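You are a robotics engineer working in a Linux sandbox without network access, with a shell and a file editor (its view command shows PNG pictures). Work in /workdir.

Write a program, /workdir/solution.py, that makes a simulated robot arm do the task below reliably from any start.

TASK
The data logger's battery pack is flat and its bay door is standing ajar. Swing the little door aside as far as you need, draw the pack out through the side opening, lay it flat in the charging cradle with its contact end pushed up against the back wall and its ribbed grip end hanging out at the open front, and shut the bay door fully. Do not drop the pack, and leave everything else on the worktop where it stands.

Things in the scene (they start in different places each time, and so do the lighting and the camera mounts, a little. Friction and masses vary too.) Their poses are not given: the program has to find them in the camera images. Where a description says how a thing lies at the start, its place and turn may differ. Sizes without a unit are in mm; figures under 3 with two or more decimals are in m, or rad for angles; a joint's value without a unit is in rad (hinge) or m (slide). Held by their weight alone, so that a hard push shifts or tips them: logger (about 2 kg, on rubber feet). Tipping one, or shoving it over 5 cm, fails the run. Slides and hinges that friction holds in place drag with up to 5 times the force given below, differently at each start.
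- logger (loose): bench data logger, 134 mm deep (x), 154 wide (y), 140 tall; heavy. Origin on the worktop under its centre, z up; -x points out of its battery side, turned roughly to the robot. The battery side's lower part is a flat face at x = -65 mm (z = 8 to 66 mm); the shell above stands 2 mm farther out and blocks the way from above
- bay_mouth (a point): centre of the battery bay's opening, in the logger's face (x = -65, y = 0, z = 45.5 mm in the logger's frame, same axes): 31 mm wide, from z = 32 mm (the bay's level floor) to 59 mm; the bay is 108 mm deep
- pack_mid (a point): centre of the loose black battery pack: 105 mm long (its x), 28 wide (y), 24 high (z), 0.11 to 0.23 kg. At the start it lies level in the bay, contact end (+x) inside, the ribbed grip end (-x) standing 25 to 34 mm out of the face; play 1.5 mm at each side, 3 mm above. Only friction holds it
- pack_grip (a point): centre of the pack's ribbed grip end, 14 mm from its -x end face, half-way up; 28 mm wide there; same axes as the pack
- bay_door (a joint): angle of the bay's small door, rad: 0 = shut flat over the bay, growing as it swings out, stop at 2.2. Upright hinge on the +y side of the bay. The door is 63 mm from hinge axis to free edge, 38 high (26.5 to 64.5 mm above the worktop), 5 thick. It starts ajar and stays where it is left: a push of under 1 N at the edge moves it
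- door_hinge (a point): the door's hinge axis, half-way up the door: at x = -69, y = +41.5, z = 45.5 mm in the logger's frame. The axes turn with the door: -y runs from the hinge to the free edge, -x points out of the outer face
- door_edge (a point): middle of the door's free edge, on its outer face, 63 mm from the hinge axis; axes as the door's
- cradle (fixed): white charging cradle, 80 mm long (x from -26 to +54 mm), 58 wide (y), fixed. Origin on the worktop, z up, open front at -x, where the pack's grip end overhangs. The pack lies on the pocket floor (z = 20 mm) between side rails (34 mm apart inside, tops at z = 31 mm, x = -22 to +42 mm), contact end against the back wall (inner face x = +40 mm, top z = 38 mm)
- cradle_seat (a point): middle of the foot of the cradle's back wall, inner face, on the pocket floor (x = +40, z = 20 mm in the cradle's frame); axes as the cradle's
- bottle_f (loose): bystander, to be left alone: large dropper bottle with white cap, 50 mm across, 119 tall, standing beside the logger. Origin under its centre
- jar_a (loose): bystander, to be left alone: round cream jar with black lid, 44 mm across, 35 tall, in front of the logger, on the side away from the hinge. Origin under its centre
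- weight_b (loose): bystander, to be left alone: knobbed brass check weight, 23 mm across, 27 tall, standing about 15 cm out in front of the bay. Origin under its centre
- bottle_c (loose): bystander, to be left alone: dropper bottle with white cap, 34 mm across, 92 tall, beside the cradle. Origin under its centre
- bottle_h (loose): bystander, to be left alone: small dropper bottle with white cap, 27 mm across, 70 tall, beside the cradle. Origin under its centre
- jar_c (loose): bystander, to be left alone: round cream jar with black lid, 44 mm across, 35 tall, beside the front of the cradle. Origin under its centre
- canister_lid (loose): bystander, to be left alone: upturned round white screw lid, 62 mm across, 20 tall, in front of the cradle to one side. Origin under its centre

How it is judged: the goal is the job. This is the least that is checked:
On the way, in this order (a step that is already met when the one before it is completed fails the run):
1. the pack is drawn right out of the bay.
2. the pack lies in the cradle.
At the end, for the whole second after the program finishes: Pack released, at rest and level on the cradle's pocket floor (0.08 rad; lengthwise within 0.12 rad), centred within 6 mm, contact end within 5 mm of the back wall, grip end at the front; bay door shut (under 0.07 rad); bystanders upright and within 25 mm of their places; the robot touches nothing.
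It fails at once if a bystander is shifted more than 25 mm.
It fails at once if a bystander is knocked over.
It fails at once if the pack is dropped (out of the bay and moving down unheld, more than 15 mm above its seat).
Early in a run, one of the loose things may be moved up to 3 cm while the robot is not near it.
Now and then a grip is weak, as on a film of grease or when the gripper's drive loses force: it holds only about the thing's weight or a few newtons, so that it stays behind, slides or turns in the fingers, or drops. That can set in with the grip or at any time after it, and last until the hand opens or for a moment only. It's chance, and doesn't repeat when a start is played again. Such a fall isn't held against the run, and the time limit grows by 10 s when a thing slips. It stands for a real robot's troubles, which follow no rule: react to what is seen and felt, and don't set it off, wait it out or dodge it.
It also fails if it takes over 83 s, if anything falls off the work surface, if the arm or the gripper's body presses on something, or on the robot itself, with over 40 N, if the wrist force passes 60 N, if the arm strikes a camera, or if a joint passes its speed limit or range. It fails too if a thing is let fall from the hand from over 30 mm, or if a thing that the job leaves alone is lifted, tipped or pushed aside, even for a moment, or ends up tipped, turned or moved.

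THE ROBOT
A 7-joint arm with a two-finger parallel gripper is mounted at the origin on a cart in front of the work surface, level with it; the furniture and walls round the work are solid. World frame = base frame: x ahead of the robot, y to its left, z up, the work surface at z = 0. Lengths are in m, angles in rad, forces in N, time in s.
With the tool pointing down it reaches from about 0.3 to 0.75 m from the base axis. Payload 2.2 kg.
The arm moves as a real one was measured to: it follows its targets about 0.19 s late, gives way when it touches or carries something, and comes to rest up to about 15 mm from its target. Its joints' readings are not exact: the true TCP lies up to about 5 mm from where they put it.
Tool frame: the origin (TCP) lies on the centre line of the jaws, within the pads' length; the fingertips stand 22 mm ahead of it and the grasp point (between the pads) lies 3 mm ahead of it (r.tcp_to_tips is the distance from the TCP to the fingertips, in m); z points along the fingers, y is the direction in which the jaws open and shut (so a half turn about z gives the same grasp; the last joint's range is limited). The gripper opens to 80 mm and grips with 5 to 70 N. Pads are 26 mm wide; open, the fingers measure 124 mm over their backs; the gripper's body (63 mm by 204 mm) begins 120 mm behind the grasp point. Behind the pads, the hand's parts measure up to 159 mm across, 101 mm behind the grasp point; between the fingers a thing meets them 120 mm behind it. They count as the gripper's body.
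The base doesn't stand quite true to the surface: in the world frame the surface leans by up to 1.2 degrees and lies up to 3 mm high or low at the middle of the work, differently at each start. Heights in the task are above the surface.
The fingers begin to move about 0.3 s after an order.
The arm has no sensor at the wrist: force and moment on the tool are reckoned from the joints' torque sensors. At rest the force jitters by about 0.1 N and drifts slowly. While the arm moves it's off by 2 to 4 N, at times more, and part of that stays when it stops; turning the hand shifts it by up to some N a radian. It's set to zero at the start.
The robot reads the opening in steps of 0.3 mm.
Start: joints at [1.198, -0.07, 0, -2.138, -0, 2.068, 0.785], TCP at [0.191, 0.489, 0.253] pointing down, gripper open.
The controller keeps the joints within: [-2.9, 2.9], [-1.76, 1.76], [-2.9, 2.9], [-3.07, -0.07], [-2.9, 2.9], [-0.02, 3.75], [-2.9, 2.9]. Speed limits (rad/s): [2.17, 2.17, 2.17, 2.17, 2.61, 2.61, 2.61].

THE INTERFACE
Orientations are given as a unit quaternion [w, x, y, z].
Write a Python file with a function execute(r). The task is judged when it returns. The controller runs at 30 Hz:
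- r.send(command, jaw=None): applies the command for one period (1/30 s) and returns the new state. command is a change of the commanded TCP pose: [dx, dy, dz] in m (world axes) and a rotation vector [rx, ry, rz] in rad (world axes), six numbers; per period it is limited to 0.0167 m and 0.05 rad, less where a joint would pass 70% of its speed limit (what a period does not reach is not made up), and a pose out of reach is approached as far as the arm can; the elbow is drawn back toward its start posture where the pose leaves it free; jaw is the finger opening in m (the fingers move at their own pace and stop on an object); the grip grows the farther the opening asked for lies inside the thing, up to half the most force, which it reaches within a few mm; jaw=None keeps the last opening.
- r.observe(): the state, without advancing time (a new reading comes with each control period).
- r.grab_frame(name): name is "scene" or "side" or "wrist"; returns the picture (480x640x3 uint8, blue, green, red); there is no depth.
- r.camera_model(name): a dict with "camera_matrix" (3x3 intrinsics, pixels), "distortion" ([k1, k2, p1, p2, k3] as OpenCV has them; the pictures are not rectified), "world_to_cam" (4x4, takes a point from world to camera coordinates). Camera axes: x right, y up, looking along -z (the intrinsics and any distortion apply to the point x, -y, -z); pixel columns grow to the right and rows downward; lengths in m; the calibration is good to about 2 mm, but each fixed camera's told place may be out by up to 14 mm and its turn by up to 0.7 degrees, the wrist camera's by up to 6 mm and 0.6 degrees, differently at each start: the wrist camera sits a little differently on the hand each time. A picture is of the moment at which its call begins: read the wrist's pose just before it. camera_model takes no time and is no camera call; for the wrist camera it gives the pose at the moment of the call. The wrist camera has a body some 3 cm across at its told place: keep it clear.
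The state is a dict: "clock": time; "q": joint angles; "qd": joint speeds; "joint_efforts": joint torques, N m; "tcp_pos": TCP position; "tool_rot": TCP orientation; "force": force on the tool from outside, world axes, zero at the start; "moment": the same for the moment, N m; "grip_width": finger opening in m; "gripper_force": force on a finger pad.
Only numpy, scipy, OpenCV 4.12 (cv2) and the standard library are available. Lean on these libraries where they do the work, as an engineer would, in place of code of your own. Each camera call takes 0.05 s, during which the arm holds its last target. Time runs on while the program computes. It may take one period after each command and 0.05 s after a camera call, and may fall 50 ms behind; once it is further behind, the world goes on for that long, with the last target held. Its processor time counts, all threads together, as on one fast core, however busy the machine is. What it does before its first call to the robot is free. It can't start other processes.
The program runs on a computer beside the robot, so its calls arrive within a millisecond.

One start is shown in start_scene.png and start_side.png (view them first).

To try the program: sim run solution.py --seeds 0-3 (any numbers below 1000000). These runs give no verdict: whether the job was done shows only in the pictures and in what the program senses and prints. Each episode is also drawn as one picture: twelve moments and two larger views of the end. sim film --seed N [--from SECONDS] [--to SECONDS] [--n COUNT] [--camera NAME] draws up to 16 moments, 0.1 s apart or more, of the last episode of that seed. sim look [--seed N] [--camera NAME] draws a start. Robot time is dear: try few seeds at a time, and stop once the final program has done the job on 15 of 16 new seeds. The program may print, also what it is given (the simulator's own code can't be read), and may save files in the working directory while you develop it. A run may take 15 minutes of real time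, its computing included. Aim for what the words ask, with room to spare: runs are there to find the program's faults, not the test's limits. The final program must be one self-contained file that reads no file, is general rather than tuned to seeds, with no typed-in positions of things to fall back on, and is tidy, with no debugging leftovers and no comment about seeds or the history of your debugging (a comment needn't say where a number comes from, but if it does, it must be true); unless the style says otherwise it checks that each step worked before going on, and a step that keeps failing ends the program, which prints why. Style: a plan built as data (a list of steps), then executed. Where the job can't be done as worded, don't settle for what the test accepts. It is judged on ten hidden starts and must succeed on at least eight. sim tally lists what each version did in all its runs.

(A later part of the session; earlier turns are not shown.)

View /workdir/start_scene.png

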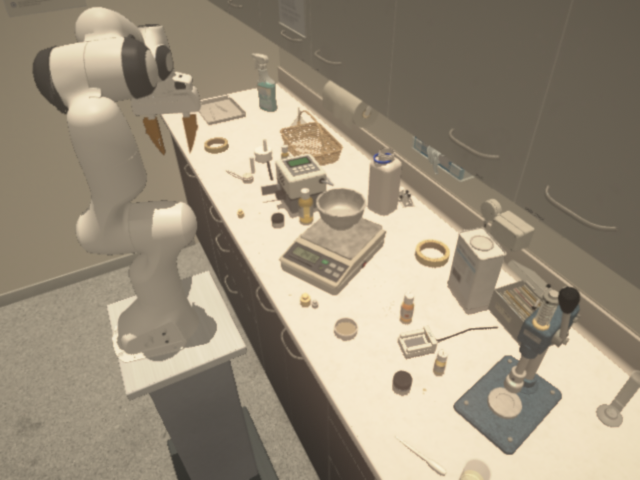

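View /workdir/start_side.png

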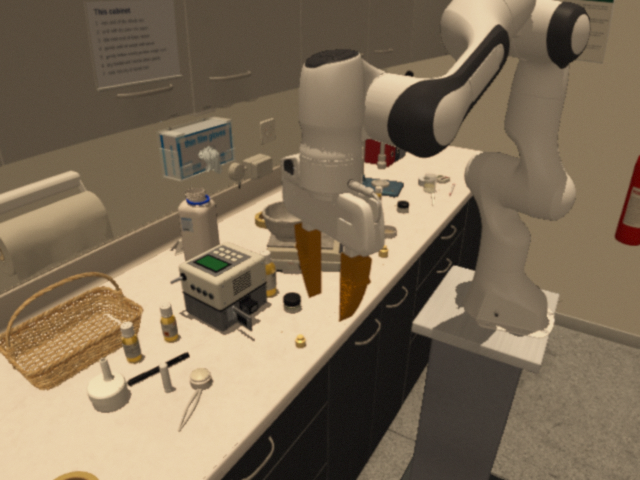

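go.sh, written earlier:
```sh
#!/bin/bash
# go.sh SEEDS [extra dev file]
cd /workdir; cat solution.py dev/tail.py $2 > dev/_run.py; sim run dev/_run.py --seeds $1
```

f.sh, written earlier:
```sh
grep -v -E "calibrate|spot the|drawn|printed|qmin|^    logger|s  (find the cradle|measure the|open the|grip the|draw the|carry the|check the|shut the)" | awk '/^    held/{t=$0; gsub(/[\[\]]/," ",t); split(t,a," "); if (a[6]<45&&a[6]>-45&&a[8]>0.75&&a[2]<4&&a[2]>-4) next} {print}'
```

```bash
cd /workdir && cat -n solution.py | sed -n 1,420p
```

```bash
cd /workdir && cat -n solution.py | sed -n '420,$p'
```

```bash
cd /workdir && cat dev/go.sh dev/f.sh dev/fault.py dev/tail.py dev/ed.py; cat dev/lib.py; ls . pics; sim tally | tail -30
```

```text
     1	"""Move the data logger's battery pack to its charging cradle and shut the bay door."""
     2	
     3	from collections import Counter, namedtuple
     4	
     5	import cv2
     6	import numpy as np
     7	from numpy.linalg import inv, norm
     8	from scipy.optimize import least_squares
     9	from scipy.spatial.transform import Rotation
    10	
    11	cv2.setNumThreads(1)
    12	MM = 1e-3
    13	RATE = 30
    14	
    15	
    16	class Failure(Exception):
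    17	    """A step did not do what it should have."""
    18	
    19	
    20	class PackLost(Failure):
    21	    """The pack is not in the hand, and has to be found and gripped again."""
    22	
    23	
    24	def require(condition, why):
    25	    if not condition:
    26	        raise Failure(why)
    27	
    28	
    29	# ------------------------------------------------------------------ poses, as 4x4 matrices
    30	
    31	def pose(x=0.0, y=0.0, z=0.0, yaw=0.0, pitch=0.0, roll=0.0):
    32	    T = np.eye(4)
    33	    T[:3, :3] = Rotation.from_euler("ZYX", [yaw, pitch, roll]).as_matrix()
    34	    T[:3, 3] = x, y, z
    35	    return T
    36	
    37	
    38	def shift(x=0.0, y=0.0, z=0.0):
    39	    """A translation given in mm."""
    40	    return pose(x * MM, y * MM, z * MM)
    41	
    42	
    43	def apply(T, points):
    44	    return np.asarray(points) @ T[:3, :3].T + T[:3, 3]
    45	
    46	
    47	def twist(a, b):
    48	    """The shift and the turn (world axes) that take pose a to pose b."""
    49	    return np.r_[b[:3, 3] - a[:3, 3], Rotation.from_matrix(b[:3, :3] @ a[:3, :3].T).as_rotvec()]
    50	
    51	
    52	def moved(T, change):
    53	    out = T.copy()
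    54	    out[:3, 3] += change[:3]
    55	    out[:3, :3] = Rotation.from_rotvec(change[3:]).as_matrix() @ T[:3, :3]
    56	    return out
    57	
    58	
    59	def coordinates(T):
    60	    """x, y, z, yaw, pitch, roll: the inverse of pose()."""
    61	    return np.r_[T[:3, 3], Rotation.from_matrix(T[:3, :3]).as_euler("ZYX")]
    62	
    63	
    64	def droop_of(T):
    65	    """How far the x axis has turned down about the y axis."""
    66	    return np.arctan2(-T[2, 0], T[2, 2])
    67	
    68	
    69	def outline(x0, x1, y0, y1, z):
    70	    """Edges of a level rectangle (mm) that is darker than its surroundings."""
    71	    corners = np.array([[x0, y0, z], [x1, y0, z], [x1, y1, z], [x0, y1, z]]) * MM
    72	    return np.stack([corners, np.roll(corners, -1, axis=0)], axis=1)
    73	
    74	
    75	# ------------------------------------------------------------------ shapes of things, in their own frames
    76	
    77	SCREEN_CENTRE = shift(5, 26, 142)
    78	LOGGER_TOP = np.concatenate([outline(-29.5, 39.5, 7.7, 44.3, 142.7)[:, ::-1],     # lit screen
    79	                             outline(-35.6, 45.6, 1.7, 50.3, 141.6),              # its black bezel
    80	                             outline(-44.8, 54.8, -53.1, 60.6, 140.5)])           # grey panel
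    81	FACE_X = -65
    82	HINGE = shift(-69, 41.5, 45.5)
    83	DOOR_SIZE = np.array([5, 58, 38]) * MM
    84	PACK_SIZE = np.array([105, 28, 24]) * MM
    85	PACK_LABEL = (-17, 33.3, -11.1, 11.1, 12.2)         # white label on the pack's top
    86	PACK_TAB = (-5, 5, -9, 9, 52.6)                     # grey tab on its grip end, in that face's frame
    87	PACK_TOE = np.array([52.5, 0, -12]) * MM            # lower edge of the contact end
    88	LABEL_CENTRE = shift(8, 0, 20)
    89	LABEL = outline(-17, 33, -12, 12, 20.3)             # grey label on the cradle's floor
    90	SEATED = shift(40 - 52.5, 0, 20 + 12)               # the pack's centre in the cradle
    91	
    92	TILT = 0.3                                          # keeps the hand clear of the logger's shell and the wall cabinets
    93	NOSE = np.array([13, 0, 22]) * MM                   # the fingertips' leading corner, in the tool frame
    94	HEEL = np.array([-13, 0, 22]) * MM                  # their trailing corner, the lower one
    95	PINCH = np.array([0, 0, 11]) * MM                   # the middle of where the pads meet the pack
    96	CARRY_HEIGHT = 0.225
    97	CROSSING_X = 0.45                                   # nearer to the base than this, the elbow swings out sideways
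    98	OPEN, AROUND_PACK, SHUT = 0.08, 0.042, 0.0
    99	ANY_WAY = np.eye(3)
   100	
   101	
   102	def hand(x, y, z, tilt=TILT):
   103	    """The hand with its TCP at a point (mm), pointing down and by `tilt` toward +x; the jaws close along y."""
   104	    return shift(x, y, z) @ pose(pitch=-tilt, roll=np.pi)
   105	
   106	
   107	def nose(x, y, z, tilt=TILT):
   108	    """The same, placed by the fingertips' leading corner."""
   109	    return hand(x, y, z, tilt) @ pose(*-NOSE)
   110	
   111	
   112	def door_pose(angle):
   113	    """The door leaf's centre in the logger's frame."""
   114	    return HINGE @ pose(yaw=-angle) @ shift(0, -34)
   115	
   116	
   117	def finger_edges(width):
   118	    """Outline of the fingertips as the wrist camera sees them, in the tool frame."""
   119	    left = np.array([[-13, 0, -10], [-13, 0, 22], [13, 0, 22], [13, -1.6, 22], [13, -13, 2]]) * MM
   120	    edges = left[[[0, 1], [1, 2], [3, 4]]] - [0, width / 2, 0]
   121	    return np.concatenate([edges, edges[:, ::-1] * [1, -1, 1]])
   122	
   123	
   124	# ------------------------------------------------------------------ the arm
   125	
   126	class Arm:
   127	    """Smooth moves, with a servo that makes up for the joints' friction and sag."""
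   128	
   129	    LINKS = [(0, .333, 0), (0, 0, -90), (0, .316, 90), (.0825, 0, 90),
   130	             (-.0825, .384, -90), (0, 0, 90), (.088, 0, 90)]            # a, d, alpha (degrees)
   131	    DEADBAND = np.array([.004, .006, .004, .005, .014, .015, .016])     # rad lost to friction
   132	    ELBOW_PULL = np.array([0, 0, 0.7, 0, 0.7, 0, 0])                    # 1/s: the controller draws these joints to 0
   133	    JOINT_SPEED = 1.2
   134	    COLLISION_FORCE = 22
   135	
   136	    def __init__(self, robot):
   137	        self.robot = robot
   138	        self.state = robot.observe()
   139	        self.target = self.last_target = self.expected = self.command = self.tcp
   140	        self.velocity = np.zeros(6)             # of the expected pose, which trails the target as the arm does
   141	        self.slack = np.zeros(7)                # side of its friction band that each joint is pushed to, -1 to 1
   142	        self.trim = np.zeros(6)
   143	        self.jaw = OPEN
   144	        self.guard = None                       # called after each period; may raise Failure
   145	
   146	    @property
   147	    def tcp(self):
   148	        T = np.eye(4)
   149	        T[:3, :3] = Rotation.from_quat(self.state["tool_rot"], scalar_first=True).as_matrix()
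   150	        T[:3, 3] = self.state["tcp_pos"]
   151	        return T
   152	
   153	    def jacobian(self):
   154	        T, joints = np.eye(4), []
   155	        for (a, d, alpha), q in zip(self.LINKS, self.state["q"]):
   156	            ca, sa, c, s = np.cos(np.radians(alpha)), np.sin(np.radians(alpha)), np.cos(q), np.sin(q)
   157	            T = T @ [[c, -s, 0, a], [s * ca, c * ca, -sa, -d * sa], [s * sa, c * sa, ca, d * ca], [0, 0, 0, 1]]
   158	            joints.append(T[:3, 2:])
   159	        axes, origins = np.transpose(joints, (2, 0, 1))
   160	        return np.hstack([np.cross(axes, self.state["tcp_pos"] - origins), axes]).T
   161	
   162	    def step(self, target, free=()):
   163	        """One control period toward `target`; along the `free` directions the arm gives way to what it touches."""
   164	        advance = twist(self.target, target)
   165	        self.velocity += (twist(self.expected, self.last_target) - 0.125 * self.velocity) / 0.009 / RATE
   166	        self.expected = moved(self.expected, self.velocity / RATE)
   167	        self.last_target, self.target = self.target, target
   168	        error = twist(self.tcp, self.expected)
   169	        unwanted = error.copy()
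   170	        for direction in free:
   171	            unwanted[:3] -= direction * (error[:3] @ direction)
   172	
   173	        J = self.jacobian()
   174	        J_inv = np.linalg.pinv(J)
   175	        joint_advance = J_inv @ advance - (np.eye(7) - J_inv @ J) @ (self.ELBOW_PULL * self.state["q"]) / RATE
   176	        self.slack = np.clip(self.slack + 1.5 * joint_advance / self.DEADBAND + 20 * J_inv @ unwanted, -1, 1)
   177	        bound, slow = np.repeat([4 * MM, 0.02], 3), np.exp(-(norm(self.velocity[:3]) / 0.07) ** 2)
   178	        self.trim += 2.0 * slow * np.clip(unwanted, -bound, bound) / RATE
   179	        feedback = 0.65 * error + 0.07 * (self.velocity - J @ self.state["qd"]) + self.trim
   180	
   181	        change = twist(self.command, moved(target, J @ (self.DEADBAND * self.slack) + feedback))
   182	        change /= max(1, norm(change[:3]) / 0.016, norm(change[3:]) / 0.048,
   183	                      np.abs(J_inv @ change).max() * RATE / self.JOINT_SPEED)
   184	        self.command = moved(self.command, change)
   185	        self.state = self.robot.send(change, self.jaw)
   186	        if self.guard:
   187	            self.guard()
   188	
   189	    def follow(self, path, seconds, free=()):
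   190	        """Run along path(0) ... path(1), starting and stopping gently; back off from a collision."""
   191	        n, unloaded = int(seconds * RATE) + 1, self.state["force"]
   192	        for u in np.arange(1, n + 1) / n:
   193	            self.step(path(u * u * (3 - 2 * u)), free)
   194	            push = self.state["force"] - unloaded
   195	            if norm(push) > self.COLLISION_FORCE:
   196	                self.target = self.last_target = self.expected = pose(*5 * MM * push / norm(push)) @ self.tcp
   197	                self.velocity = np.zeros(6)
   198	                self.wait(0.4, ANY_WAY)
   199	                raise Failure("the hand has run into something")
   200	
   201	    def move(self, goal, speed=0.25, free=()):
   202	        """Move straight, turning the way that the last joint allows; long moves curve round the base."""
   203	        flip = pose(roll=np.pi)
   204	        ends = np.array([coordinates(T @ flip) for T in (self.target, goal)])
   205	        lowest_yaw = np.arctan2(ends[:, 1], ends[:, 0]) - 2.2
   206	        ends[:, 3] = (ends[:, 3] - lowest_yaw) % (2 * np.pi) + lowest_yaw
   207	        start, change = ends[0], ends[1] - ends[0]
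   208	        bow = CROSSING_X - ends[:, 0].mean() if abs(change[1]) > 0.35 else 0
   209	        distance = max(norm(change[:3]), 0.35 * norm(change[3:]))
   210	        self.follow(lambda u: pose(4 * u * (1 - u) * bow) @ pose(*start + u * change) @ flip,
   211	                    max(distance / speed, 3.6 * distance ** 0.5), free)
   212	
   213	    def travel(self, goal):
   214	        """Up, across above everything on the worktop, and down."""
   215	        for T in (self.target, goal):
   216	            if T[2, 3] < CARRY_HEIGHT - 5 * MM:
   217	                self.move(pose(z=CARRY_HEIGHT - T[2, 3]) @ T)
   218	        self.move(goal)
   219	
   220	    def wait(self, seconds, free=()):
   221	        for _ in range(round(seconds * RATE)):
   222	            self.step(self.target, free)
   223	
   224	    def settle(self, tolerance=1 * MM):
   225	        """Wait, but not for long, until the hand rests at its target."""
   226	        calm = 0
   227	        for _ in range(int(1.5 * RATE)):
   228	            self.step(self.target)
   229	            error = twist(self.tcp, self.target)
   230	            calm = calm + 1 if norm(error[:3]) < tolerance and norm(error[3:]) < 8 * tolerance else 0
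   231	            if calm > 4:
   232	                break
   233	
   234	    def press(self, direction, distance, force, free=(), on_line=lambda: True):
   235	        """Creep along `direction` until something stops the hand, then ease off; says whether it was stopped.
   236	
   237	        The force reading is rough in motion, so the hand must also have stalled and fallen behind.
   238	        It pauses, for two seconds in all at most, while on_line() is false."""
   239	        start, unloaded, free = self.target, self.state["force"], [direction, *free]
   240	        travel, patience, stopped, trail = 0, 2 * RATE, False, []
   241	        while travel < distance + 4 * MM and not stopped:
   242	            if on_line() or patience == 0:
   243	                travel += 0.015 / RATE
   244	            else:
   245	                patience -= 1
   246	            self.step(pose(*direction * min(travel, distance)) @ start, free)
   247	            trail.append(self.state["tcp_pos"] @ direction)
   248	            stalled = travel > 10 * MM and trail[-1] - trail[-7] < 0.7 * MM
   249	            behind = twist(self.tcp, self.expected)[:3] @ direction > 3 * MM
   250	            stopped = stalled and behind and (unloaded - self.state["force"]) @ direction > force
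   251	        self.target = pose(*direction * (twist(self.target, self.tcp)[:3] @ direction)) @ self.target
   252	        self.wait(0.2, free)
   253	        return stopped
   254	
   255	    def set_jaw(self, opening):
   256	        """Order an opening and wait until the fingers have stopped."""
   257	        self.jaw = opening
   258	        self.wait(0.4, ANY_WAY)
   259	        for _ in range(RATE):
   260	            before = self.state["grip_width"]
   261	            self.wait(0.1, ANY_WAY)
   262	            if abs(self.state["grip_width"] - before) < 0.4 * MM:
   263	                break
   264	
   265	
   266	# ------------------------------------------------------------------ pictures
   267	
   268	class View:
   269	    """An undistorted picture and the camera that took it."""
   270	
   271	    def __init__(self, image, model, correction=np.eye(4)):
   272	        self.K = model["camera_matrix"]
   273	        self.image = cv2.undistort(image, self.K, model["distortion"])
   274	        self.gray = cv2.cvtColor(self.image, cv2.COLOR_BGR2GRAY)
   275	        self.to_camera = np.diag([1.0, -1.0, -1.0, 1.0]) @ model["world_to_cam"] @ correction
   276	        self.eye = inv(self.to_camera)[:3, 3]
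   277	
   278	    def project(self, points):
   279	        p = apply(self.to_camera, points) @ self.K.T
   280	        return p[..., :2] / p[..., 2:]
   281	
   282	    def plan(self, frame, size, step):
   283	        """The picture laid onto the xy plane of `frame`: x along the columns, y along the rows."""
   284	        H = self.K @ (self.to_camera @ frame)[:3][:, [0, 1, 3]] @ np.diag([step, step, 1])
   285	        return cv2.warpPerspective(self.image, H, size, flags=cv2.INTER_LINEAR | cv2.WARP_INVERSE_MAP)
   286	
   287	    def box_outline(self, T, size, radius=2 * MM):
   288	        """The edges, in the box's frame, that bound a box with rounded corners in this picture."""
   289	        corners = (np.array(list(np.ndindex(2, 2, 2))) - 0.5) * (size - 2 * radius)
   290	        hull = cv2.convexHull(self.project(apply(T, corners)).astype(np.float32),
   291	                              clockwise=True, returnPoints=False).ravel()
   292	        edges = corners[np.stack([hull, np.roll(hull, -1)], axis=1)]
   293	        outward = np.cross(edges[:, 0] - apply(inv(T), self.eye), edges[:, 1] - edges[:, 0])
   294	        return edges + (radius * outward / norm(outward, axis=1, keepdims=True))[:, None]
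   295	
   296	
   297	def normals(ends):
   298	    d = ends[..., 1, :] - ends[..., 0, :]
   299	    return d[..., ::-1] * [-1, 1] / norm(d, axis=-1, keepdims=True)
   300	
   301	
   302	def profiles(image, ends, across, samples=16):
   303	    """Points along the edges, and the image's values on a line across the edge at each."""
   304	    along = np.linspace(0.08, 0.92, samples)[:, None]
   305	    points = ends[:, :1] * (1 - along) + ends[:, 1:] * along
   306	    grid = (points[:, :, None] + normals(ends)[:, None, None] * across[:, None]).astype(np.float32)
   307	    values = cv2.remap(image, grid.reshape(-1, len(across), 2), None, cv2.INTER_LINEAR, borderValue=np.nan)
   308	    return points, values.reshape(grid.shape[:-1])
   309	
   310	
   311	def smoothed(channel):
   312	    return cv2.GaussianBlur(channel.astype(np.float32), (0, 0), 0.7) + 8
   313	
   314	
   315	def fit_edges(channel, lines, spread, reaches=(10, 4, 2.5)):
   316	    """Fit parameters, of about the size `spread`, so that straight edges fall on steps in brightness.
   317	
   318	    lines(parameters) gives the edges' end pixels, each edge running with its dark side on the left.
   319	    Returns the parameters and, for each edge, the share of its length that lies on a step."""
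   320	    image, spread = smoothed(channel), np.asarray(spread)
   321	    u = np.zeros(len(spread))
   322	    for reach in reaches:
   323	        ends = lines(u * spread)
   324	        across = np.arange(-reach - 1, reach + 1.1, 0.25)
   325	        points, values = profiles(image, ends, across)
   326	        slope = np.nan_to_num(values[..., 8:] - values[..., :-8])
   327	        contrast = np.nan_to_num(np.log(values[..., 8:] / values[..., :-8]))
   328	        peak = (slope >= np.roll(slope, 1, axis=-1)) & (slope > np.roll(slope, -1, axis=-1))
   329	        merit = (peak * np.minimum(contrast, 0.4) * np.exp(-(across[4:-4] / reach) ** 2))[..., 1:-1]
   330	        seen = merit.max(axis=-1) > 0.04
   331	        found = points + normals(ends)[:, None] * across[5:-5][merit.argmax(axis=-1)][..., None]
   332	
   333	        def misses(u):
   334	            ends = lines(u * spread)
   335	            return np.einsum("esk,ek->es", found - ends[:, :1], normals(ends))
   336	
   337	        def residuals(u):
   338	            m = misses(u)[seen] * 6 / reach
   339	            return np.r_[np.sign(m) * np.sqrt(np.log1p(m * m)), u]
   340	
   341	        u = least_squares(residuals, u, method="lm", ftol=1e-3, max_nfev=6 * (len(u) + 1)).x
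   342	    return u * spread, (seen & (np.abs(misses(u)) < 1.2)).mean(axis=-1)
   343	
   344	
   345	def fit_pose(view, T, edges, spread, reaches=(10, 4, 2.5)):
   346	    """Refine a thing's pose; `spread` is for x, y, z (mm) and yaw, pitch, roll (mrad)."""
   347	    x, support = fit_edges(view.gray, lambda x: view.project(apply(T @ pose(*x), edges)),
   348	                           np.array(spread) * MM, reaches)
   349	    return T @ pose(*x), support
   350	
   351	
   352	def find_screen(view):
   353	    """The logger's rough pose, from its green screen."""
   354	    step, corner = 2 * MM, pose(0.3, -0.7, SCREEN_CENTRE[2, 3])
   355	    b, g, r = cv2.split(view.plan(corner, (300, 700), step).astype(np.float32))
   356	    green = (g - np.maximum(r, b)) / (g + 20)
   357	    _, peak, _, centre = cv2.minMaxLoc(cv2.blur(green, (15, 15)))
   358	    require(peak > 0.08, "no green screen in view")
   359	    blobs, _ = cv2.findContours((green > peak / 2).astype(np.uint8), cv2.RETR_EXTERNAL, cv2.CHAIN_APPROX_NONE)
   360	    (x, y), (w, h), degrees = cv2.minAreaRect(max(blobs, key=lambda c: cv2.pointPolygonTest(c, centre, True)))
   361	    yaw = (np.radians(degrees + 90 * (h > w)) + np.pi / 2) % np.pi - np.pi / 2
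   362	    return corner @ pose(x * step, y * step, 0, yaw) @ inv(SCREEN_CENTRE)
   363	
   364	
   365	def edge_directions(image):
   366	    """The image's gradient, with every clear edge cut down to the same strength."""
   367	    gradient = np.dstack([cv2.Sobel(image, cv2.CV_32F, 1, 0), cv2.Sobel(image, cv2.CV_32F, 0, 1)])
   368	    return gradient / np.maximum(norm(gradient, axis=2, keepdims=True), 1)
   369	
   370	
   371	def match_bar(view, z, size, yaws, count, inlay=None):
   372	    """Likeliest places, in the plane at height z, for a dark bar of `size` (mm) on a lighter ground.
   373	
   374	    `inlay` is a light rectangle on the bar (x0, x1, y0, y1)."""
   375	    step, margin = 2.0, 5
   376	    corner = pose(view.eye[0] - 0.15, view.eye[1] - 0.28, z)
   377	    plan = cv2.cvtColor(view.plan(corner, (220, 280), step * MM), cv2.COLOR_BGR2GRAY)
   378	    plan = edge_directions(np.log(plan.astype(np.float32) + 8))
   379	    scores = []
   380	    for yaw in yaws:
   381	        c, s = np.cos(yaw), np.sin(yaw)
   382	        w, h = np.ceil((np.abs([[c, s], [s, c]]) @ size / 2 + margin) / step).astype(int)
   383	        rows, columns = np.mgrid[-h:h + 1, -w:w + 1] * step
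   384	        x, y = c * columns + s * rows, c * rows - s * columns
   385	        light = np.maximum(abs(x) - size[0] / 2, abs(y) - size[1] / 2)
   386	        if inlay:
   387	            light = np.maximum(light, np.min([x - inlay[0], inlay[1] - x, y - inlay[2], inlay[3] - y], axis=0))
   388	        template = edge_directions(np.clip(light / step + 0.5, 0, 1).astype(np.float32) / 2)
   389	        scores.append(np.pad(cv2.matchTemplate(plan, template, cv2.TM_CCORR) / (template ** 2).sum(),
   390	                             ((h, h), (w, w))))
   391	    scores = np.array(scores)
   392	    for _ in range(count):
   393	        k, row, column = np.unravel_index(scores.argmax(), scores.shape)
   394	        yield corner @ shift(column * step, row * step) @ pose(yaw=yaws[k])
   395	        scores[:, max(row - 10, 0):row + 11, max(column - 10, 0):column + 11] = 0
   396	
   397	
   398	def find_label(view):
   399	    """The cradle's rough pose, from the label on its floor; None if it is not in view."""
   400	    for T in match_bar(view, LABEL_CENTRE[2, 3], (50, 24), np.arange(-0.8, 0.81, 0.1), 6):
   401	        T, support = fit_pose(view, T @ inv(LABEL_CENTRE), LABEL, (3, 3, 8, 60, 1, 1), (4, 2.5))
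   402	        if support.mean() > 0.7 and support.min() > 0.3:
   403	            return T
   404	    return None
   405	
   406	
   407	def find_door(view, logger):
   408	    """The angle of the door standing out from the logger; None if it does not stand out."""
   409	    image, angles, scores = np.log(smoothed(view.gray)), np.arange(0.4, 2.25, 0.02), []
   410	    for angle in angles:
   411	        T = logger @ door_pose(angle)
   412	        ends = view.project(apply(T, view.box_outline(T, DOOR_SIZE, 1 * MM)))
   413	        _, values = profiles(image, ends, np.array([-2.5, 2.5]))
   414	        step = np.nan_to_num(values[..., 1] - values[..., 0])
   415	        strength = np.minimum(np.maximum(step, -0.5 * step), 0.5).mean(axis=1)
   416	        scores.append(np.average(strength, weights=norm(ends[:, 1] - ends[:, 0], axis=1)))
   417	    print("door", angles[np.argmax(scores)], max(scores))  #DBG
   418	    return angles[np.argmax(scores)] if max(scores) > 0.2 else None
   419	
   420
```

```text
   420	
   421	def door_is_flat(view, logger):
   422	    """Whether the door's top and bottom edges run along the logger's face; None if they are not clear."""
   423	    edges = np.array([[[2, -8, 19], [2, -56, 19]], [[-2.5, -8, -19], [-2.5, -60, -19]]]) * MM
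   424	    T, support = fit_pose(view, logger @ HINGE, edges, (2, 0.1, 2, 80, 1, 1), (8, 4, 2.5))
   425	    print("flat", coordinates(inv(logger @ HINGE) @ T) * 1000, support)  #DBG
   426	    return abs(coordinates(inv(logger) @ T)[3]) < 0.045 if support.min() > 0.75 else None
   427	
   428	
   429	def pack_edges(view, T, length=105, least_slant=0.2):
   430	    """The edges of the pack's outline and of its light patches, over `length` mm from the grip end.
   431	
   432	    Patches that the camera sees at less than `least_slant` are left out."""
   433	    end, centre = (length - 52.5) * MM, shift((length - 105) / 2)
   434	    groups = [apply(centre, view.box_outline(T @ centre, np.r_[length * MM, PACK_SIZE[1:]]))]
   435	    for face, patch in ((np.eye(4), PACK_LABEL), (pose(pitch=-np.pi / 2), PACK_TAB)):
   436	        eye = apply(inv(T @ face), view.eye) - [0, 0, patch[4] * MM]
   437	        if eye[2] > norm(eye) * (least_slant if patch is PACK_LABEL else 0.7):
   438	            groups.append(apply(face, outline(*patch)[:, ::-1]))
   439	    if length < 105:
   440	        groups = [np.minimum(edges[edges[..., 0].min(axis=1) < end - 6 * MM], [end, 1, 1]) for edges in groups]
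   441	    return [edges for edges in groups if len(edges)]
   442	
   443	
   444	def likeliest_pack(view, candidates):
   445	    """Of (pose, length in sight) pairs, the one that covers the most black and the least else."""
   446	    small = cv2.resize(view.image, None, fx=0.25, fy=0.25, interpolation=cv2.INTER_AREA)
   447	    gray = cv2.cvtColor(small, cv2.COLOR_BGR2GRAY)
   448	    bright = np.percentile(gray[:70], 80)
   449	    black = np.clip((0.38 * bright - gray) / (0.1 * bright), -1, 1)
   450	    black[cv2.cvtColor(small, cv2.COLOR_BGR2HSV)[..., 1] > 130] = -0.3      # the fingers, which may hide it
   451	
   452	    def score(candidate):
   453	        mask = np.zeros(gray.shape, np.float32)
   454	        for i, edges in enumerate(pack_edges(view, *candidate, least_slant=0)):
   455	            points = (view.project(apply(candidate[0], edges)).reshape(-1, 2) - 1.5) * 4
   456	            cv2.fillConvexPoly(mask, cv2.convexHull(points.astype(np.int32)), float(i == 0), shift=4)
   457	        return (mask * black).sum()
   458	
   459	    return max(candidates, key=score)
   460	
   461	
   462	def fit_pack(view, T, spread, length=105, reaches=(12, 5, 2.5)):
   463	    """The pack's pose, refined, and the share of its edges that the picture bears out."""
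   464	    for reach in (reaches[:1], reaches[1:]):
   465	        edges = np.concatenate(pack_edges(view, T, length))
   466	        T, support = fit_pose(view, T, edges, spread, reach)
   467	    ends = view.project(apply(T, edges))
   468	    return T, np.average(support, weights=norm(ends[:, 1] - ends[:, 0], axis=1))
   469	
   470	
   471	def find_pack_in_bay(view, logger):
   472	    """The pack's pose if it sticks out of the bay, or None. Past its balance, it sags by the bay's play."""
   473	    def sticking_out(length):
   474	        sag = 3 / (105 - length) if length > 52.5 else 0
   475	        return logger @ shift(FACE_X, 0, 32) @ pose(pitch=-sag) @ shift(52.5 - length, 0, 12), length - 3
   476	
   477	    T, length = likeliest_pack(view, [sticking_out(length) for length in range(20, 97, 2)])
   478	    T, support = fit_pack(view, T, (3, 2, 0.5, 4, 20 if length > 50 else 1, 1), length)
   479	    print("stub", coordinates(inv(logger) @ T) * 1000, length, support)  #DBG
   480	    return T if support > 0.55 else None
   481	
   482	
   483	def find_fallen_pack(view):
   484	    """The pose of the pack lying free, or None."""
   485	    fits = [fit_pack(view, T @ shift(z=-12), (5, 5, 15, 80, 60, 15), reaches=(8, 4, 2.5))
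   486	            for z in (0.024, 0.055, 0.1)
   487	            for T in match_bar(view, z, (105, 28), np.arange(-np.pi, np.pi, 0.13), 1, PACK_LABEL[:4])]
   488	    T, support = max(fits, key=lambda fit: fit[1])
   489	    print("fallen", coordinates(T) * 1000, support)  #DBG
   490	    return T if support > 0.6 else None
   491	
   492	
   493	def find_held_pack(view, tcp, grasp):
   494	    """The pack's pose in the tool frame, or None. Gripped at `grasp`, it may since have slid or turned between the pads."""
   495	    T, support = fit_pack(view, tcp @ grasp, (3, 1, 2, 12, 40, 4))
   496	    if support < 0.75:
   497	        pinch = tcp @ pose(*PINCH)
   498	        slides = [inv(pinch) @ tcp @ grasp @ shift(x, 0, z) for x in range(-6, 20, 6) for z in (-10, -4, 2)]
   499	        turns = [pinch @ pose(pitch=-droop) for droop in np.arange(-0.4, 2.1, 0.08)]
   500	        T, _ = likeliest_pack(view, [(turn @ slide, 105) for turn in turns for slide in slides])
   501	        sideways = 40 if droop_of(T) < 0.9 else 2   # a hanging pack shows too little to tell its slant
   502	        T, support = fit_pack(view, T, (4, 1, 4, sideways, 60, sideways / 3))
   503	    print("held", twist(grasp, inv(tcp) @ T) * 1000, support, droop_of(T))  #DBG
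   504	    return inv(tcp) @ T if support > 0.5 else None
   505	
   506	
   507	# ------------------------------------------------------------------ the steps
   508	
   509	class Job:
   510	    """The steps of the job, and what has been found out so far."""
   511	
   512	    def __init__(self, robot):
   513	        self.robot = robot
   514	        self.arm = Arm(robot)
   515	        self.mount = np.eye(4)      # how the hand lies off from where the wrist camera's model puts it
   516	        self.logger = self.cradle = self.pack = None    # world poses
   517	        self.grasp = self.held = None                   # the pack's pose in the tool frame, as gripped and now
   518	        self.door = None            # the door's angle
   519	
   520	    def look(self):
   521	        self.arm.state = self.robot.observe()
   522	        tcp, model = self.arm.tcp, self.robot.camera_model("wrist")
   523	        return View(self.robot.grab_frame("wrist"), model, tcp @ self.mount @ inv(tcp))
   524	
   525	    def look_from(self, viewpoint, tolerance=4 * MM):
   526	        self.arm.move(viewpoint)
   527	        self.arm.settle(tolerance)
   528	        return self.look()
   529	
   530	    def look_at_bay(self):
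   531	        return self.look_from(self.logger @ hand(-145, 0, 120))
   532	
   533	    def calibrate_camera(self):
   534	        view, tcp, edges = self.look(), self.arm.tcp, finger_edges(self.arm.state["grip_width"])
   535	        x, support = fit_edges(view.image[..., 0], lambda x: view.project(apply(tcp @ pose(*x), edges)),
   536	                               np.repeat([4 * MM, 0.006], 3), (25, 10, 4, 2.5))
   537	        require(support.mean() > 0.7, "the fingertips are not clear in the wrist picture")
   538	        self.mount = pose(*x)
   539	
   540	    def spot_logger(self):
   541	        self.logger = find_screen(View(self.robot.grab_frame("scene"), self.robot.camera_model("scene")))
   542	
   543	    def find_cradle(self):
   544	        """Search the half of the worktop that the logger is not on."""
   545	        x, y = self.logger[:2, 3]
   546	        for dx, dy in ((0, 0), (-0.06, 0.1), (0.05, 0), (-0.06, -0.1)):
   547	            self.cradle = find_label(self.look_from(pose(x + dx, dy - y) @ hand(-150, 0, 280), 8 * MM))
   548	            if self.cradle is not None:
   549	                print("cradle", coordinates(self.cradle) * 1000)  #DBG
   550	                return
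   551	        raise Failure("no cradle in sight")
   552	
   553	    def find_logger(self):
   554	        self.arm.travel(self.logger @ hand(-90, 0, 240))
   555	        self.arm.settle(4 * MM)
   556	        view = self.look()
   557	        self.logger, support = fit_pose(view, find_screen(view), LOGGER_TOP, (5, 5, 8, 30, 8, 8), (8, 4, 2.5))
   558	        print("logger", coordinates(self.logger) * 1000, support.mean())  #DBG
   559	        require(support.mean() > 0.75, "the logger's panel is not clear")
   560	
   561	    def open_door(self):
   562	        """Sweep the shut fingers past the pack's end, against the door's inner face."""
   563	        arm = self.arm
   564	        arm.jaw = SHUT
   565	        arm.move(self.logger @ nose(-109, -24, 88))
   566	        arm.settle(4 * MM)
   567	        arm.move(self.logger @ nose(-109, -24, 53))
   568	        arm.move(self.logger @ nose(-109, 38, 53), speed=0.05)
   569	        arm.wait(0.3)
   570	        arm.move(self.logger @ nose(-112, 18, 70))
   571	        arm.jaw = OPEN
   572	        self.door = find_door(self.look_at_bay(), self.logger)
   573	        require(self.door is not None and self.door > 1.56, "the door is not open far enough")
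   574	
   575	    def find_pack(self):
   576	        """Look in the bay, then where the pack was last, then round about there."""
   577	        arm, found = self.arm, None
   578	        arm.jaw = OPEN
   579	        if self.pack is None or (norm(self.pack[:2, 3] - self.logger[:2, 3]) < 0.16 and arm.target[2, 3] < 0.15):
   580	            view = self.look_at_bay()
   581	            found = find_pack_in_bay(view, self.logger)
   582	            found = find_fallen_pack(view) if found is None else found
   583	        elif self.pack[2, 3] < 0.06:
   584	            found = find_fallen_pack(self.look_from(self.over(self.pack)))
   585	        if found is None:
   586	            require(self.pack is not None, "no pack in the bay")
   587	            found = self.search_for_pack()
   588	        self.pack = found
   589	
   590	    @staticmethod
   591	    def over(pack):
   592	        return pose(*coordinates(pack)[:4]) @ hand(-40, 0, 90)
   593	
   594	    def search_for_pack(self):
   595	        x, y = self.pack[:2, 3]
   596	        for dx, dy in ((0, 0), (-0.1, 0), (0, -0.15), (0, 0.15), (0.08, 0)):
   597	            self.arm.travel(pose(np.clip(x - 0.1 + dx, 0.28, 0.52), y + dy) @ hand(0, 0, 240))
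   598	            self.arm.settle(8 * MM)
   599	            rough = find_fallen_pack(self.look())
   600	            if rough is not None:
   601	                self.arm.travel(shift(z=35) @ self.over(rough))
   602	                self.arm.settle(4 * MM)
   603	                pack, support = fit_pack(self.look(), rough, (5, 5, 10, 40, 60, 15))
   604	                print("near", coordinates(pack) * 1000, support)  #DBG
   605	                if support > 0.6:
   606	                    return pack
   607	        raise Failure("the pack is nowhere in sight with its label up")
   608	
   609	    def depth_in_bay(self):
   610	        """How far the pack's contact end lies behind the logger's face, mm; None if it is not at the bay."""
   611	        x, y, _ = apply(inv(self.logger) @ self.pack, PACK_TOE) / MM
   612	        facing = self.pack[:3, 0] @ self.logger[:3, 0] > 0.9
   613	        return x - FACE_X if facing and abs(y) < 20 and x > FACE_X - 8 else None
   614	
   615	    def grip_pack(self):
   616	        """Grip the ribbed end as far along as the logger's face and the cradle's front allow."""
   617	        arm, depth = self.arm, self.depth_in_bay()
   618	        in_bay = depth is not None and depth > 10
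   619	        grasp = self.pack @ (nose(min(48.5 - depth, -21), 0, -7.5) if in_bay else nose(-17, 0, -6.5, tilt=0.1))
   620	        arm.jaw = AROUND_PACK
   621	        arm.move(grasp @ shift(z=-36))
   622	        arm.settle(1.5 * MM)
   623	        arm.move(grasp, speed=0.04)
   624	        arm.settle(1.5 * MM)
   625	        arm.set_jaw(SHUT)
   626	        self.grasp = self.held = inv(arm.tcp) @ self.pack
   627	        self.grasp[1, 3] = 0                            # the jaws centre it
   628	        print("grip", arm.state["grip_width"], arm.state["gripper_force"], coordinates(self.held) * 1000)  #DBG
   629	        if not self.grip_is_firm():
   630	            self.release("the grip is not firm")
   631	        arm.guard = self.feel_pack
   632	
   633	    def grip_is_firm(self):
   634	        return 23 * MM < self.arm.state["grip_width"] < 32 * MM and self.arm.state["gripper_force"] > 20
   635	
   636	    def feel_pack(self):
   637	        if self.arm.state["grip_width"] < 18 * MM:
   638	            self.lose_pack()
   639	        self.pack = self.arm.tcp @ self.held
   640	        if not self.grip_is_firm() and (self.depth_in_bay() or 0) > 45:
   641	            self.release("the grip has weakened")
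   642	
   643	    def see_pack(self):
   644	        """Measure how the pack sits in the hand; says whether the grip has given way."""
   645	        held = find_held_pack(self.look(), self.arm.tcp, self.grasp)
   646	        if held is None and self.arm.state["gripper_force"] < 0.5:
   647	            self.lose_pack()
   648	        require(held is not None, "the pack is not clear in the hand")
   649	        change = twist(self.held, held)
   650	        self.held, self.pack = held, self.arm.tcp @ held
   651	        return norm(change[:3]) > 6 * MM or norm(change[3:]) > 0.08 or not self.grip_is_firm()
   652	
   653	    def lose_pack(self):
   654	        self.arm.guard = self.held = None
   655	        raise PackLost("the pack has slipped out of the fingers")
   656	
   657	    def release(self, why=None):
   658	        """Let go and rise clear of the pack; if there is a reason `why`, it is to be gripped anew."""
   659	        self.arm.guard = self.held = None
   660	        self.arm.set_jaw(AROUND_PACK)
   661	        self.arm.move(pose(z=0.035) @ self.arm.target @ shift(z=-10))
   662	        if why:
   663	            raise PackLost(why)
   664	
   665	    def pivot_flat(self, height):
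   666	        """Stand a drooping pack's toe on the surface at `height`, and swing it down flat about its toe."""
   667	        arm = self.arm
   668	        yaw, droop = coordinates(arm.tcp)[3], droop_of(self.pack)
   669	        toe, pinch = apply(self.pack, PACK_TOE), apply(arm.tcp, PINCH)
   670	        start = pose(z=height - toe[2]) @ arm.tcp
   671	        about_toe = pose(*toe, yaw)
   672	        lowest = self.logger[2, 3] + 3 * MM if height < self.cradle[2, 3] + 15 * MM else -np.inf
   673	
   674	        def path(u):
   675	            T = pose(*apply(about_toe @ pose(pitch=-u * droop) @ inv(about_toe), pinch) - pinch) @ start
   676	            return pose(z=max(lowest - apply(T, HEEL)[2], 0)) @ T
   677	
   678	        arm.move(path(0), speed=0.05)
   679	        arm.follow(path, 0.5 + 1.2 * abs(droop), ANY_WAY)
   680	        arm.wait(0.3, ANY_WAY)
   681	
   682	    def lay_toe_first(self, ground):
   683	        """Lay down a pack that has turned in the fingers, along the x axis of `ground` and up to its origin."""
   684	        arm = self.arm
   685	        arm.move(ground @ hand(-75, 0, 150, tilt=0.5))
   686	        arm.settle(4 * MM)
   687	        self.see_pack()
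   688	        x, y, _ = (inv(ground) @ self.pack)[:3, 1]
   689	        over = ground @ shift(-24 * max(np.sin(droop_of(self.pack)), 0), 0, 22) @ pose(yaw=np.arctan2(x, y)) @ inv(ground)
   690	        arm.move(over @ pose(*ground[:3, 3] - apply(self.pack, PACK_TOE)) @ arm.tcp)
   691	        arm.settle(1 * MM)
   692	        self.see_pack()
   693	        self.pivot_flat(ground[2, 3])
   694	
   695	    def draw_out(self):
   696	        """Pull the pack straight out. If the grip gives, put the pack down where it is to grip it again."""
   697	        arm, slipped = self.arm, False
   698	        for _ in range(3):
   699	            depth = self.depth_in_bay()
   700	            if depth is None:
   701	                break
   702	            goal = self.logger @ shift(-depth - 14, 0, 1.5 if depth > 50 else 0) @ inv(self.logger) @ arm.target
   703	            arm.move(goal, speed=0.04, free=[self.logger[:3, 0]])
   704	            arm.wait(0.2)
   705	            slipped |= self.see_pack()
   706	        require(self.depth_in_bay() is None, "the pack is still in the bay")
   707	        if slipped:
   708	            self.pivot_flat(self.logger[2, 3])
   709	            self.release("the pack has slipped in the fingers")
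   710	
   711	    def lift_pack(self):
   712	        """Lift the pack. If the grip gives, put the pack back down rather than carry it so."""
   713	        arm, ground = self.arm, self.logger @ shift(FACE_X - 14)
   714	        by_logger = norm(apply(self.pack, PACK_TOE)[:2] - ground[:2, 3]) < 25 * MM
   715	        arm.move(pose(z=CARRY_HEIGHT - arm.target[2, 3]) @ arm.target)
   716	        if self.see_pack() and by_logger:
   717	            self.lay_toe_first(ground)
   718	            self.release("the pack has slipped in the fingers")
   719	
   720	    def level_hold(self):
   721	        """The hand's pose, in the pack's frame, that lays the pack flat; None if that would tilt it too far."""
   722	        tilt = -droop_of(inv(self.held) @ pose(roll=np.pi))
   723	        return inv(self.held) if 0 < tilt < 0.55 else None
   724	
   725	    def carry_pack(self):
   726	        """Bring the pack beside the cradle, where the cradle's label can be measured past it."""
   727	        arm = self.arm
   728	        beside = self.cradle @ hand(-70, -40, 112)
   729	        arm.move(pose(z=CARRY_HEIGHT - beside[2, 3]) @ beside, speed=0.22)
   730	        self.see_pack()
   731	        hanging = arm.tcp[2, 3] - apply(self.pack, PACK_TOE)[2]
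   732	        view = self.look_from(pose(z=max(hanging - 25 * MM, 0)) @ beside, 2.5 * MM)
   733	        cradle, support = fit_pose(view, self.cradle, LABEL, (5, 5, 6, 30, 1, 1), (14, 5, 2.5))
   734	        print("cradle", coordinates(inv(self.cradle) @ cradle) * 1000, support)  #DBG
   735	        if support.mean() > 0.6 and support.min() > 0.3:
   736	            self.cradle = cradle                        # otherwise the earlier measurement stands
   737	        self.see_pack()
   738	
   739	    def seat_offset(self):
   740	        """The pack's pose relative to its seat: x, y, z in mm and yaw, pitch, roll in mrad."""
   741	        return coordinates(inv(self.cradle @ SEATED) @ self.pack) / MM
   742	
   743	    def lay_pack(self):
   744	        """Lower the pack between the rails, slide it up to the back wall and let go."""
   745	        arm, ahead, up = self.arm, self.cradle[:3, 0], self.cradle[:3, 2]
   746	        aside = 0
   747	        for _ in range(2):
   748	            if self.level_hold() is not None:
   749	                arm.move(self.cradle @ SEATED @ shift(-7, aside, 25) @ self.level_hold())
   750	                arm.settle(2.5 * MM)
   751	                self.see_pack()
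   752	            if self.level_hold() is None:
   753	                self.lay_toe_first(self.cradle @ SEATED @ pose(*PACK_TOE) @ shift(-12))
   754	                self.see_pack()
   755	            else:
   756	                arm.move(self.cradle @ SEATED @ shift(-7, aside, 23) @ self.level_hold())
   757	            touched = arm.press(-up, (self.seat_offset()[2] + 14) * MM, 2.5, on_line=lambda: self.clears_rails(aside))
   758	            self.see_pack()
   759	            x, y, z = self.seat_offset()[:3]
   760	            print("down", touched, self.seat_offset())  #DBG
   761	            if abs(z) < 6:
   762	                break
   763	            aside = -0.5 * np.sign(y)
   764	        require(abs(z) < 6, "the pack is not down between the rails")
   765	        self.cradle = self.cradle @ shift(z=z)
   766	        touched = arm.press(ahead, (14 - x) * MM, 3, free=[up])
   767	        print("fwd", touched, self.seat_offset())  #DBG
   768	        self.release()
   769	
   770	    def clears_rails(self, aside):
   771	        """False while the pack is just over the rails and off its line."""
   772	        _, y, z, yaw, _, _ = self.seat_offset()
   773	        return not 11 < z < 19 or abs(y - aside) + abs(yaw) * 0.03 < 1.0
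   774	
   775	    def check_seat(self):
   776	        self.arm.jaw = OPEN
   777	        view = self.look_from(self.cradle @ hand(-70, 0, 105), 2.5 * MM)
   778	        self.pack, support = fit_pack(view, self.pack, (4, 3, 3, 30, 15, 5))
   779	        x, y, z, yaw, pitch, _ = offset = self.seat_offset()
   780	        print("seated", offset, support)  #DBG
   781	        if support < 0.6 or x < -3.5 or abs(y) > 5 or z > 5.5 or abs(yaw) > 90 or abs(pitch) > 60:
   782	            raise PackLost(f"the pack is off its seat by {np.round(offset[:3])} mm")
   783	
   784	    def shut_door(self):
   785	        """Put the shut fingers down behind the door, follow it round its hinge and press it home."""
   786	        arm = self.arm
   787	        view = self.look_at_bay()
   788	        self.door = find_door(view, self.logger) or 0.4
   789	        arm.jaw = SHUT
   790	
   791	        def behind(angle):
   792	            clear = 3 + 8 * np.sin(min(angle, np.pi / 2))
   793	            x, y, _ = apply(HINGE @ pose(yaw=-angle), [-clear * MM, -48 * MM, 0]) / MM
   794	            return self.logger @ nose(x, y, 53)
   795	
   796	        start = self.door + 0.3
   797	        arm.move(pose(z=0.035) @ behind(start))
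   798	        arm.settle(3 * MM)
   799	        arm.move(behind(start))
   800	        arm.follow(lambda u: behind(start + u * (0.14 - start)), 2.2)
   801	        arm.settle(2 * MM)
   802	        touched = arm.press(self.logger[:3, 0], 18 * MM, 3)
   803	        reached = apply(inv(self.logger) @ arm.tcp, NOSE)[0] / MM
   804	        print("shut", touched, reached)  #DBG
   805	        arm.move(self.logger @ nose(-95, -5, 62))
   806	        arm.jaw = OPEN
   807	        flat = door_is_flat(self.look_at_bay(), self.logger)
   808	        require(reached > -77 and (touched if flat is None else flat), "the door is not shut")
   809	
   810	
   811	# ------------------------------------------------------------------ the plan
   812	
   813	Step = namedtuple("Step", "name action go_back_to", defaults=[None])
   814	PLAN = [
   815	    Step("calibrate the wrist camera", Job.calibrate_camera),
   816	    Step("spot the logger", Job.spot_logger),
   817	    Step("find the cradle", Job.find_cradle),
   818	    Step("measure the logger", Job.find_logger),
   819	    Step("open the door", Job.open_door, go_back_to="measure the logger"),
   820	    Step("find the pack", Job.find_pack),
   821	    Step("grip the pack", Job.grip_pack),
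   822	    Step("draw the pack out", Job.draw_out),
   823	    Step("lift the pack", Job.lift_pack),
   824	    Step("carry the pack", Job.carry_pack, go_back_to="lift the pack"),
   825	    Step("lay the pack in the cradle", Job.lay_pack, go_back_to="lift the pack"),
   826	    Step("check the pack's seat", Job.check_seat),
   827	    Step("measure the logger again", Job.find_logger),
   828	    Step("shut the door", Job.shut_door, go_back_to="measure the logger again"),
   829	]
   830	MOST_TRIES = 4
   831	
   832	
   833	def execute(r):
   834	    job, failures, names = Job(r), Counter(), [step.name for step in PLAN]
   835	    index = 0
   836	    while index < len(PLAN):
   837	        step = PLAN[index]
   838	        print(f"{job.arm.state['clock']:5.1f} s  {step.name}")
   839	        try:
   840	            step.action(job)
   841	            index += 1
   842	        except Failure as failure:
   843	            failures[step.name] += 1
   844	            print(f"{job.arm.state['clock']:5.1f} s  failed: {failure}")
   845	            if failures[step.name] == MOST_TRIES:
   846	                print(f"Giving up: could not {step.name} in {MOST_TRIES} tries: {failure}.")
   847	                return
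   848	            index = names.index("find the pack" if isinstance(failure, PackLost) else step.go_back_to or step.name)
   849	    print("The pack is in the cradle and the door is shut.")
```

```text
#!/bin/bash
# go.sh SEEDS [extra dev file]
cd /workdir; cat solution.py dev/tail.py $2 > dev/_run.py; sim run dev/_run.py --seeds $1
grep -v -E "calibrate|spot the|drawn|printed|qmin|^    logger|s  (find the cradle|measure the|open the|grip the|draw the|carry the|check the|shut the)" | awk '/^    held/{t=$0; gsub(/[\[\]]/," ",t); split(t,a," "); if (a[6]<45&&a[6]>-45&&a[8]>0.75&&a[2]<4&&a[2]>-4) next} {print}'

# ---- development only: weaken the first grip
import json as _js
def _claim():
    for k,c in enumerate(_js.load(open('dev/faults.json'))):
        try: _os.mkdir(f'dev/claim_{k}'); return c
        except FileExistsError: pass
_F=_claim(); _st={'t0':None,'over':False}
def _send(s,c,jaw=None):
    t=s.r.observe()['clock']
    if _st['t0'] is None and _jobs[-1].held is not None: _st['t0']=t; print('FAULT',_F,t)
    on=_st['t0'] is not None and not _st['over'] and _F[0]<=t-_st['t0']<_F[0]+_F[1]
    if _st['t0'] is not None and jaw>.03: _st['over']=True; on=False
    out=s.r.send(c,_F[2] if on else jaw); _st['on']=on
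    if on and _F[3]:
        if round(t*30)%90==0: print('  true force',round(out['gripper_force'],1),out['grip_width'])
        out=dict(out,gripper_force=35.)
    return out
def _obs(s):
    o=s.r.observe(); return dict(o,gripper_force=35.) if _st.get('on') and _F[3] else o
_R.send=_send; _R.observe=_obs

# ---- development recorder
import os as _os, pickle as _pk, time as _time, traceback as _tb
np.set_printoptions(precision=2,suppress=True,linewidth=170)
_execute=execute; _log=[]; _shots=[]; _jobs=[]
_step=Arm.step
def _s(self,target,free=()):
    try: _step(self,target,free)
    finally: _log.append((self.state,target,self.command,twist(self.tcp,self.expected)))
Arm.step=_s
_init=Job.__init__
def _i(self,r): _jobs.append(self); _init(self,r)
Job.__init__=_i
class _R:
    def __init__(s,r): s.r=r
    def __getattr__(s,k): return getattr(s.r,k)
    def grab_frame(s,n):
        st,m=s.r.observe(),s.r.camera_model(n);im=s.r.grab_frame(n)
        _shots.append((n,st,m,im,{k:v for k,v in vars(_jobs[-1]).items() if k not in('robot','arm')}));return im
def execute(r):
    name=f'data/r_{_time.time():.3f}_{_os.urandom(2).hex()}.pkl';print(name)
    try: _execute(_R(r))
    except Exception: print(_tb.format_exc()[-600:])
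    finally:
        Q=np.array([l[0]['q'] for l in _log]);print('qmin',Q.min(0),'qmax',Q.max(0))
        _pk.dump((_shots,_log),open(name,'wb'))
s=open('/workdir/solution.py').read()
def between(a,b,new):
    global s
    i=s.index(a);j=s.index(b,i) if b else len(s);s=s[:i]+new+s[j:]
def rep(a,b):
    global s
    assert s.count(a)>=1,a
    s=s.replace(a,b)
def save(): open('/workdir/solution.py','w').write(s)
import sys,pickle,glob
sys.path.insert(0,'/workdir');sys.path.insert(0,'/workdir/dev')
from solution import *
from mont import mont
np.set_printoptions(precision=2,suppress=True,linewidth=190)
def tcp(s):
    T=np.eye(4);T[:3,:3]=Rotation.from_quat(s['tool_rot'],scalar_first=True).as_matrix();T[:3,3]=s['tcp_pos'];return T
def runs(): return sorted(glob.glob('/workdir/data/r_*.pkl'))
def load(f):
    if isinstance(f,int): f=runs()[f]
    out=[];sh,log=pickle.load(open(f,'rb'))
    for n,s,m,im,j in sh:
        T=tcp(s);v=View(im,m,T@j['mount']@inv(T) if n=='wrist' else np.eye(4));v.tcp=T;v.s=s;v.j=j;v.n=n;out.append(v)
    return out,log
def draw(im,ends,col=(0,0,255),k=1):
    for a,b in ends:
        if np.abs([a,b]).max()<5000: cv2.line(im,tuple((((a+.5)*k-.5)*16).astype(int)),tuple((((b+.5)*k-.5)*16).astype(int)),col,1,cv2.LINE_AA,4)
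    return im
def overlay(v,j,k=1):
    im=cv2.resize(v.image,None,fx=k,fy=k,interpolation=cv2.INTER_CUBIC)
    near=lambda T:T is not None and norm(T[:2,3]-v.tcp[:2,3])<.3
    if near(j['logger']):
        L=j['logger'];draw(im,v.project(apply(L,np.concatenate([LOGGER_TOP,np.array([[[-67,-77,66],[-67,77,66]],[[-65,-75,8],[-65,75,8]]])*MM]))),k=k)
        if j['door'] is not None: T=L@door_pose(j['door']);draw(im,v.project(apply(T,v.box_outline(T,DOOR_SIZE,MM))),(255,0,255),k)
    if near(j['cradle']): draw(im,v.project(apply(j['cradle'],np.concatenate([LABEL,outline(40,54,-29,29,38),outline(-22,40,-17,17,31)]))),k=k)
    T=v.tcp@j['held'] if j['held'] is not None else j['pack']
    if near(T): draw(im,v.project(apply(T,v.box_outline(T,PACK_SIZE))),(0,255,0),k)
    cv2.putText(im,f"{v.s['clock']:.1f}",(5,25),0,.8,(255,0,0),2);return im
if __name__=='__main__':
    vs,_=load(int(sys.argv[1]));idx=eval(sys.argv[2]) if len(sys.argv)>2 else range(2,len(vs))
    ims=[overlay(vs[i],vs[min(i+1,len(vs)-1)].j) for i in idx if i<len(vs)];c=3 if len(ims)<=9 else 4 if len(ims)<=20 else 5
    m=mont(ims,c);cv2.imwrite('pics/a.png',cv2.resize(m,None,fx=3/c,fy=3/c,interpolation=cv2.INTER_AREA))
.:
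data
dev
looks
pics
solution.py
start_scene.png
start_side.png

pics:
a.png
b.png
film_10_0.png
film_10_1.png
film_10_2.png
film_16_3.png
film_16_4.png
film_16_5.png
film_16_6.png
film_16_7.png
film_16_8.png
film_17_6.png
film_18_4.png
film_22_10.png
film_22_11.png
film_22_12.png
film_22_9.png
film_26_13.png
film_26_14.png
film_26_15.png
film_26_16.png
film_30_17.png
film_30_18.png
film_30_19.png
film_30_20.png
film_34_21.png
film_34_22.png
film_34_23.png
film_34_24.png
film_4_0.png
film_4_1.png
film_6_2.png
film_6_3.png
film_7_0.png
look_1.png
look_2.png
look_3.png
look_4.png
look_5.png
part_0_19.png
part_1_19.png
part_2_18.png
part_3_17.png
part_4_23.png
version 1, dev/probe0.py: 2 runs, on seeds 0-1; peak wrist force 0 N, highest fall 0 mm, largest shift of a thing to be left alone 0 mm
version 2, dev/probe1.py: 2 runs, on seeds 0-1; peak wrist force 1 N, highest fall 0 mm, largest shift of a thing to be left alone 0 mm
version 3, dev/probe2.py: 2 runs, on seeds 2-3; peak wrist force 7 N, highest fall 0 mm, largest shift of a thing to be left alone 0 mm
version 4, dev/_run.py: 1 runs, on seeds 0; peak wrist force 16 N, highest fall 0 mm, largest shift of a thing to be left alone 0 mm
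version 5, dev/_run.py: 3 runs, on seeds 0-2; peak wrist force 7 N, highest fall 1 mm, largest shift of a thing to be left alone 0 mm
version 6, dev/_run.py: 6 runs, on seeds 3-8; peak wrist force 8 N, highest fall 0 mm, largest shift of a thing to be left alone 0 mm
version 7, dev/_run.py: 6 runs, on seeds 4,6,9-12; peak wrist force 6 N, highest fall 2 mm, largest shift of a thing to be left alone 0 mm
version 8, dev/_run.py: 8 runs, on seeds 13-20; peak wrist force 65 N, highest fall 152 mm, largest shift of a thing to be left alone 0 mm
version 9, dev/_run.py: 4 runs, on seeds 21-24; peak wrist force 32 N, highest fall 132 mm, largest shift of a thing to be left alone 0 mm
The program as it stands hasn't run.
```

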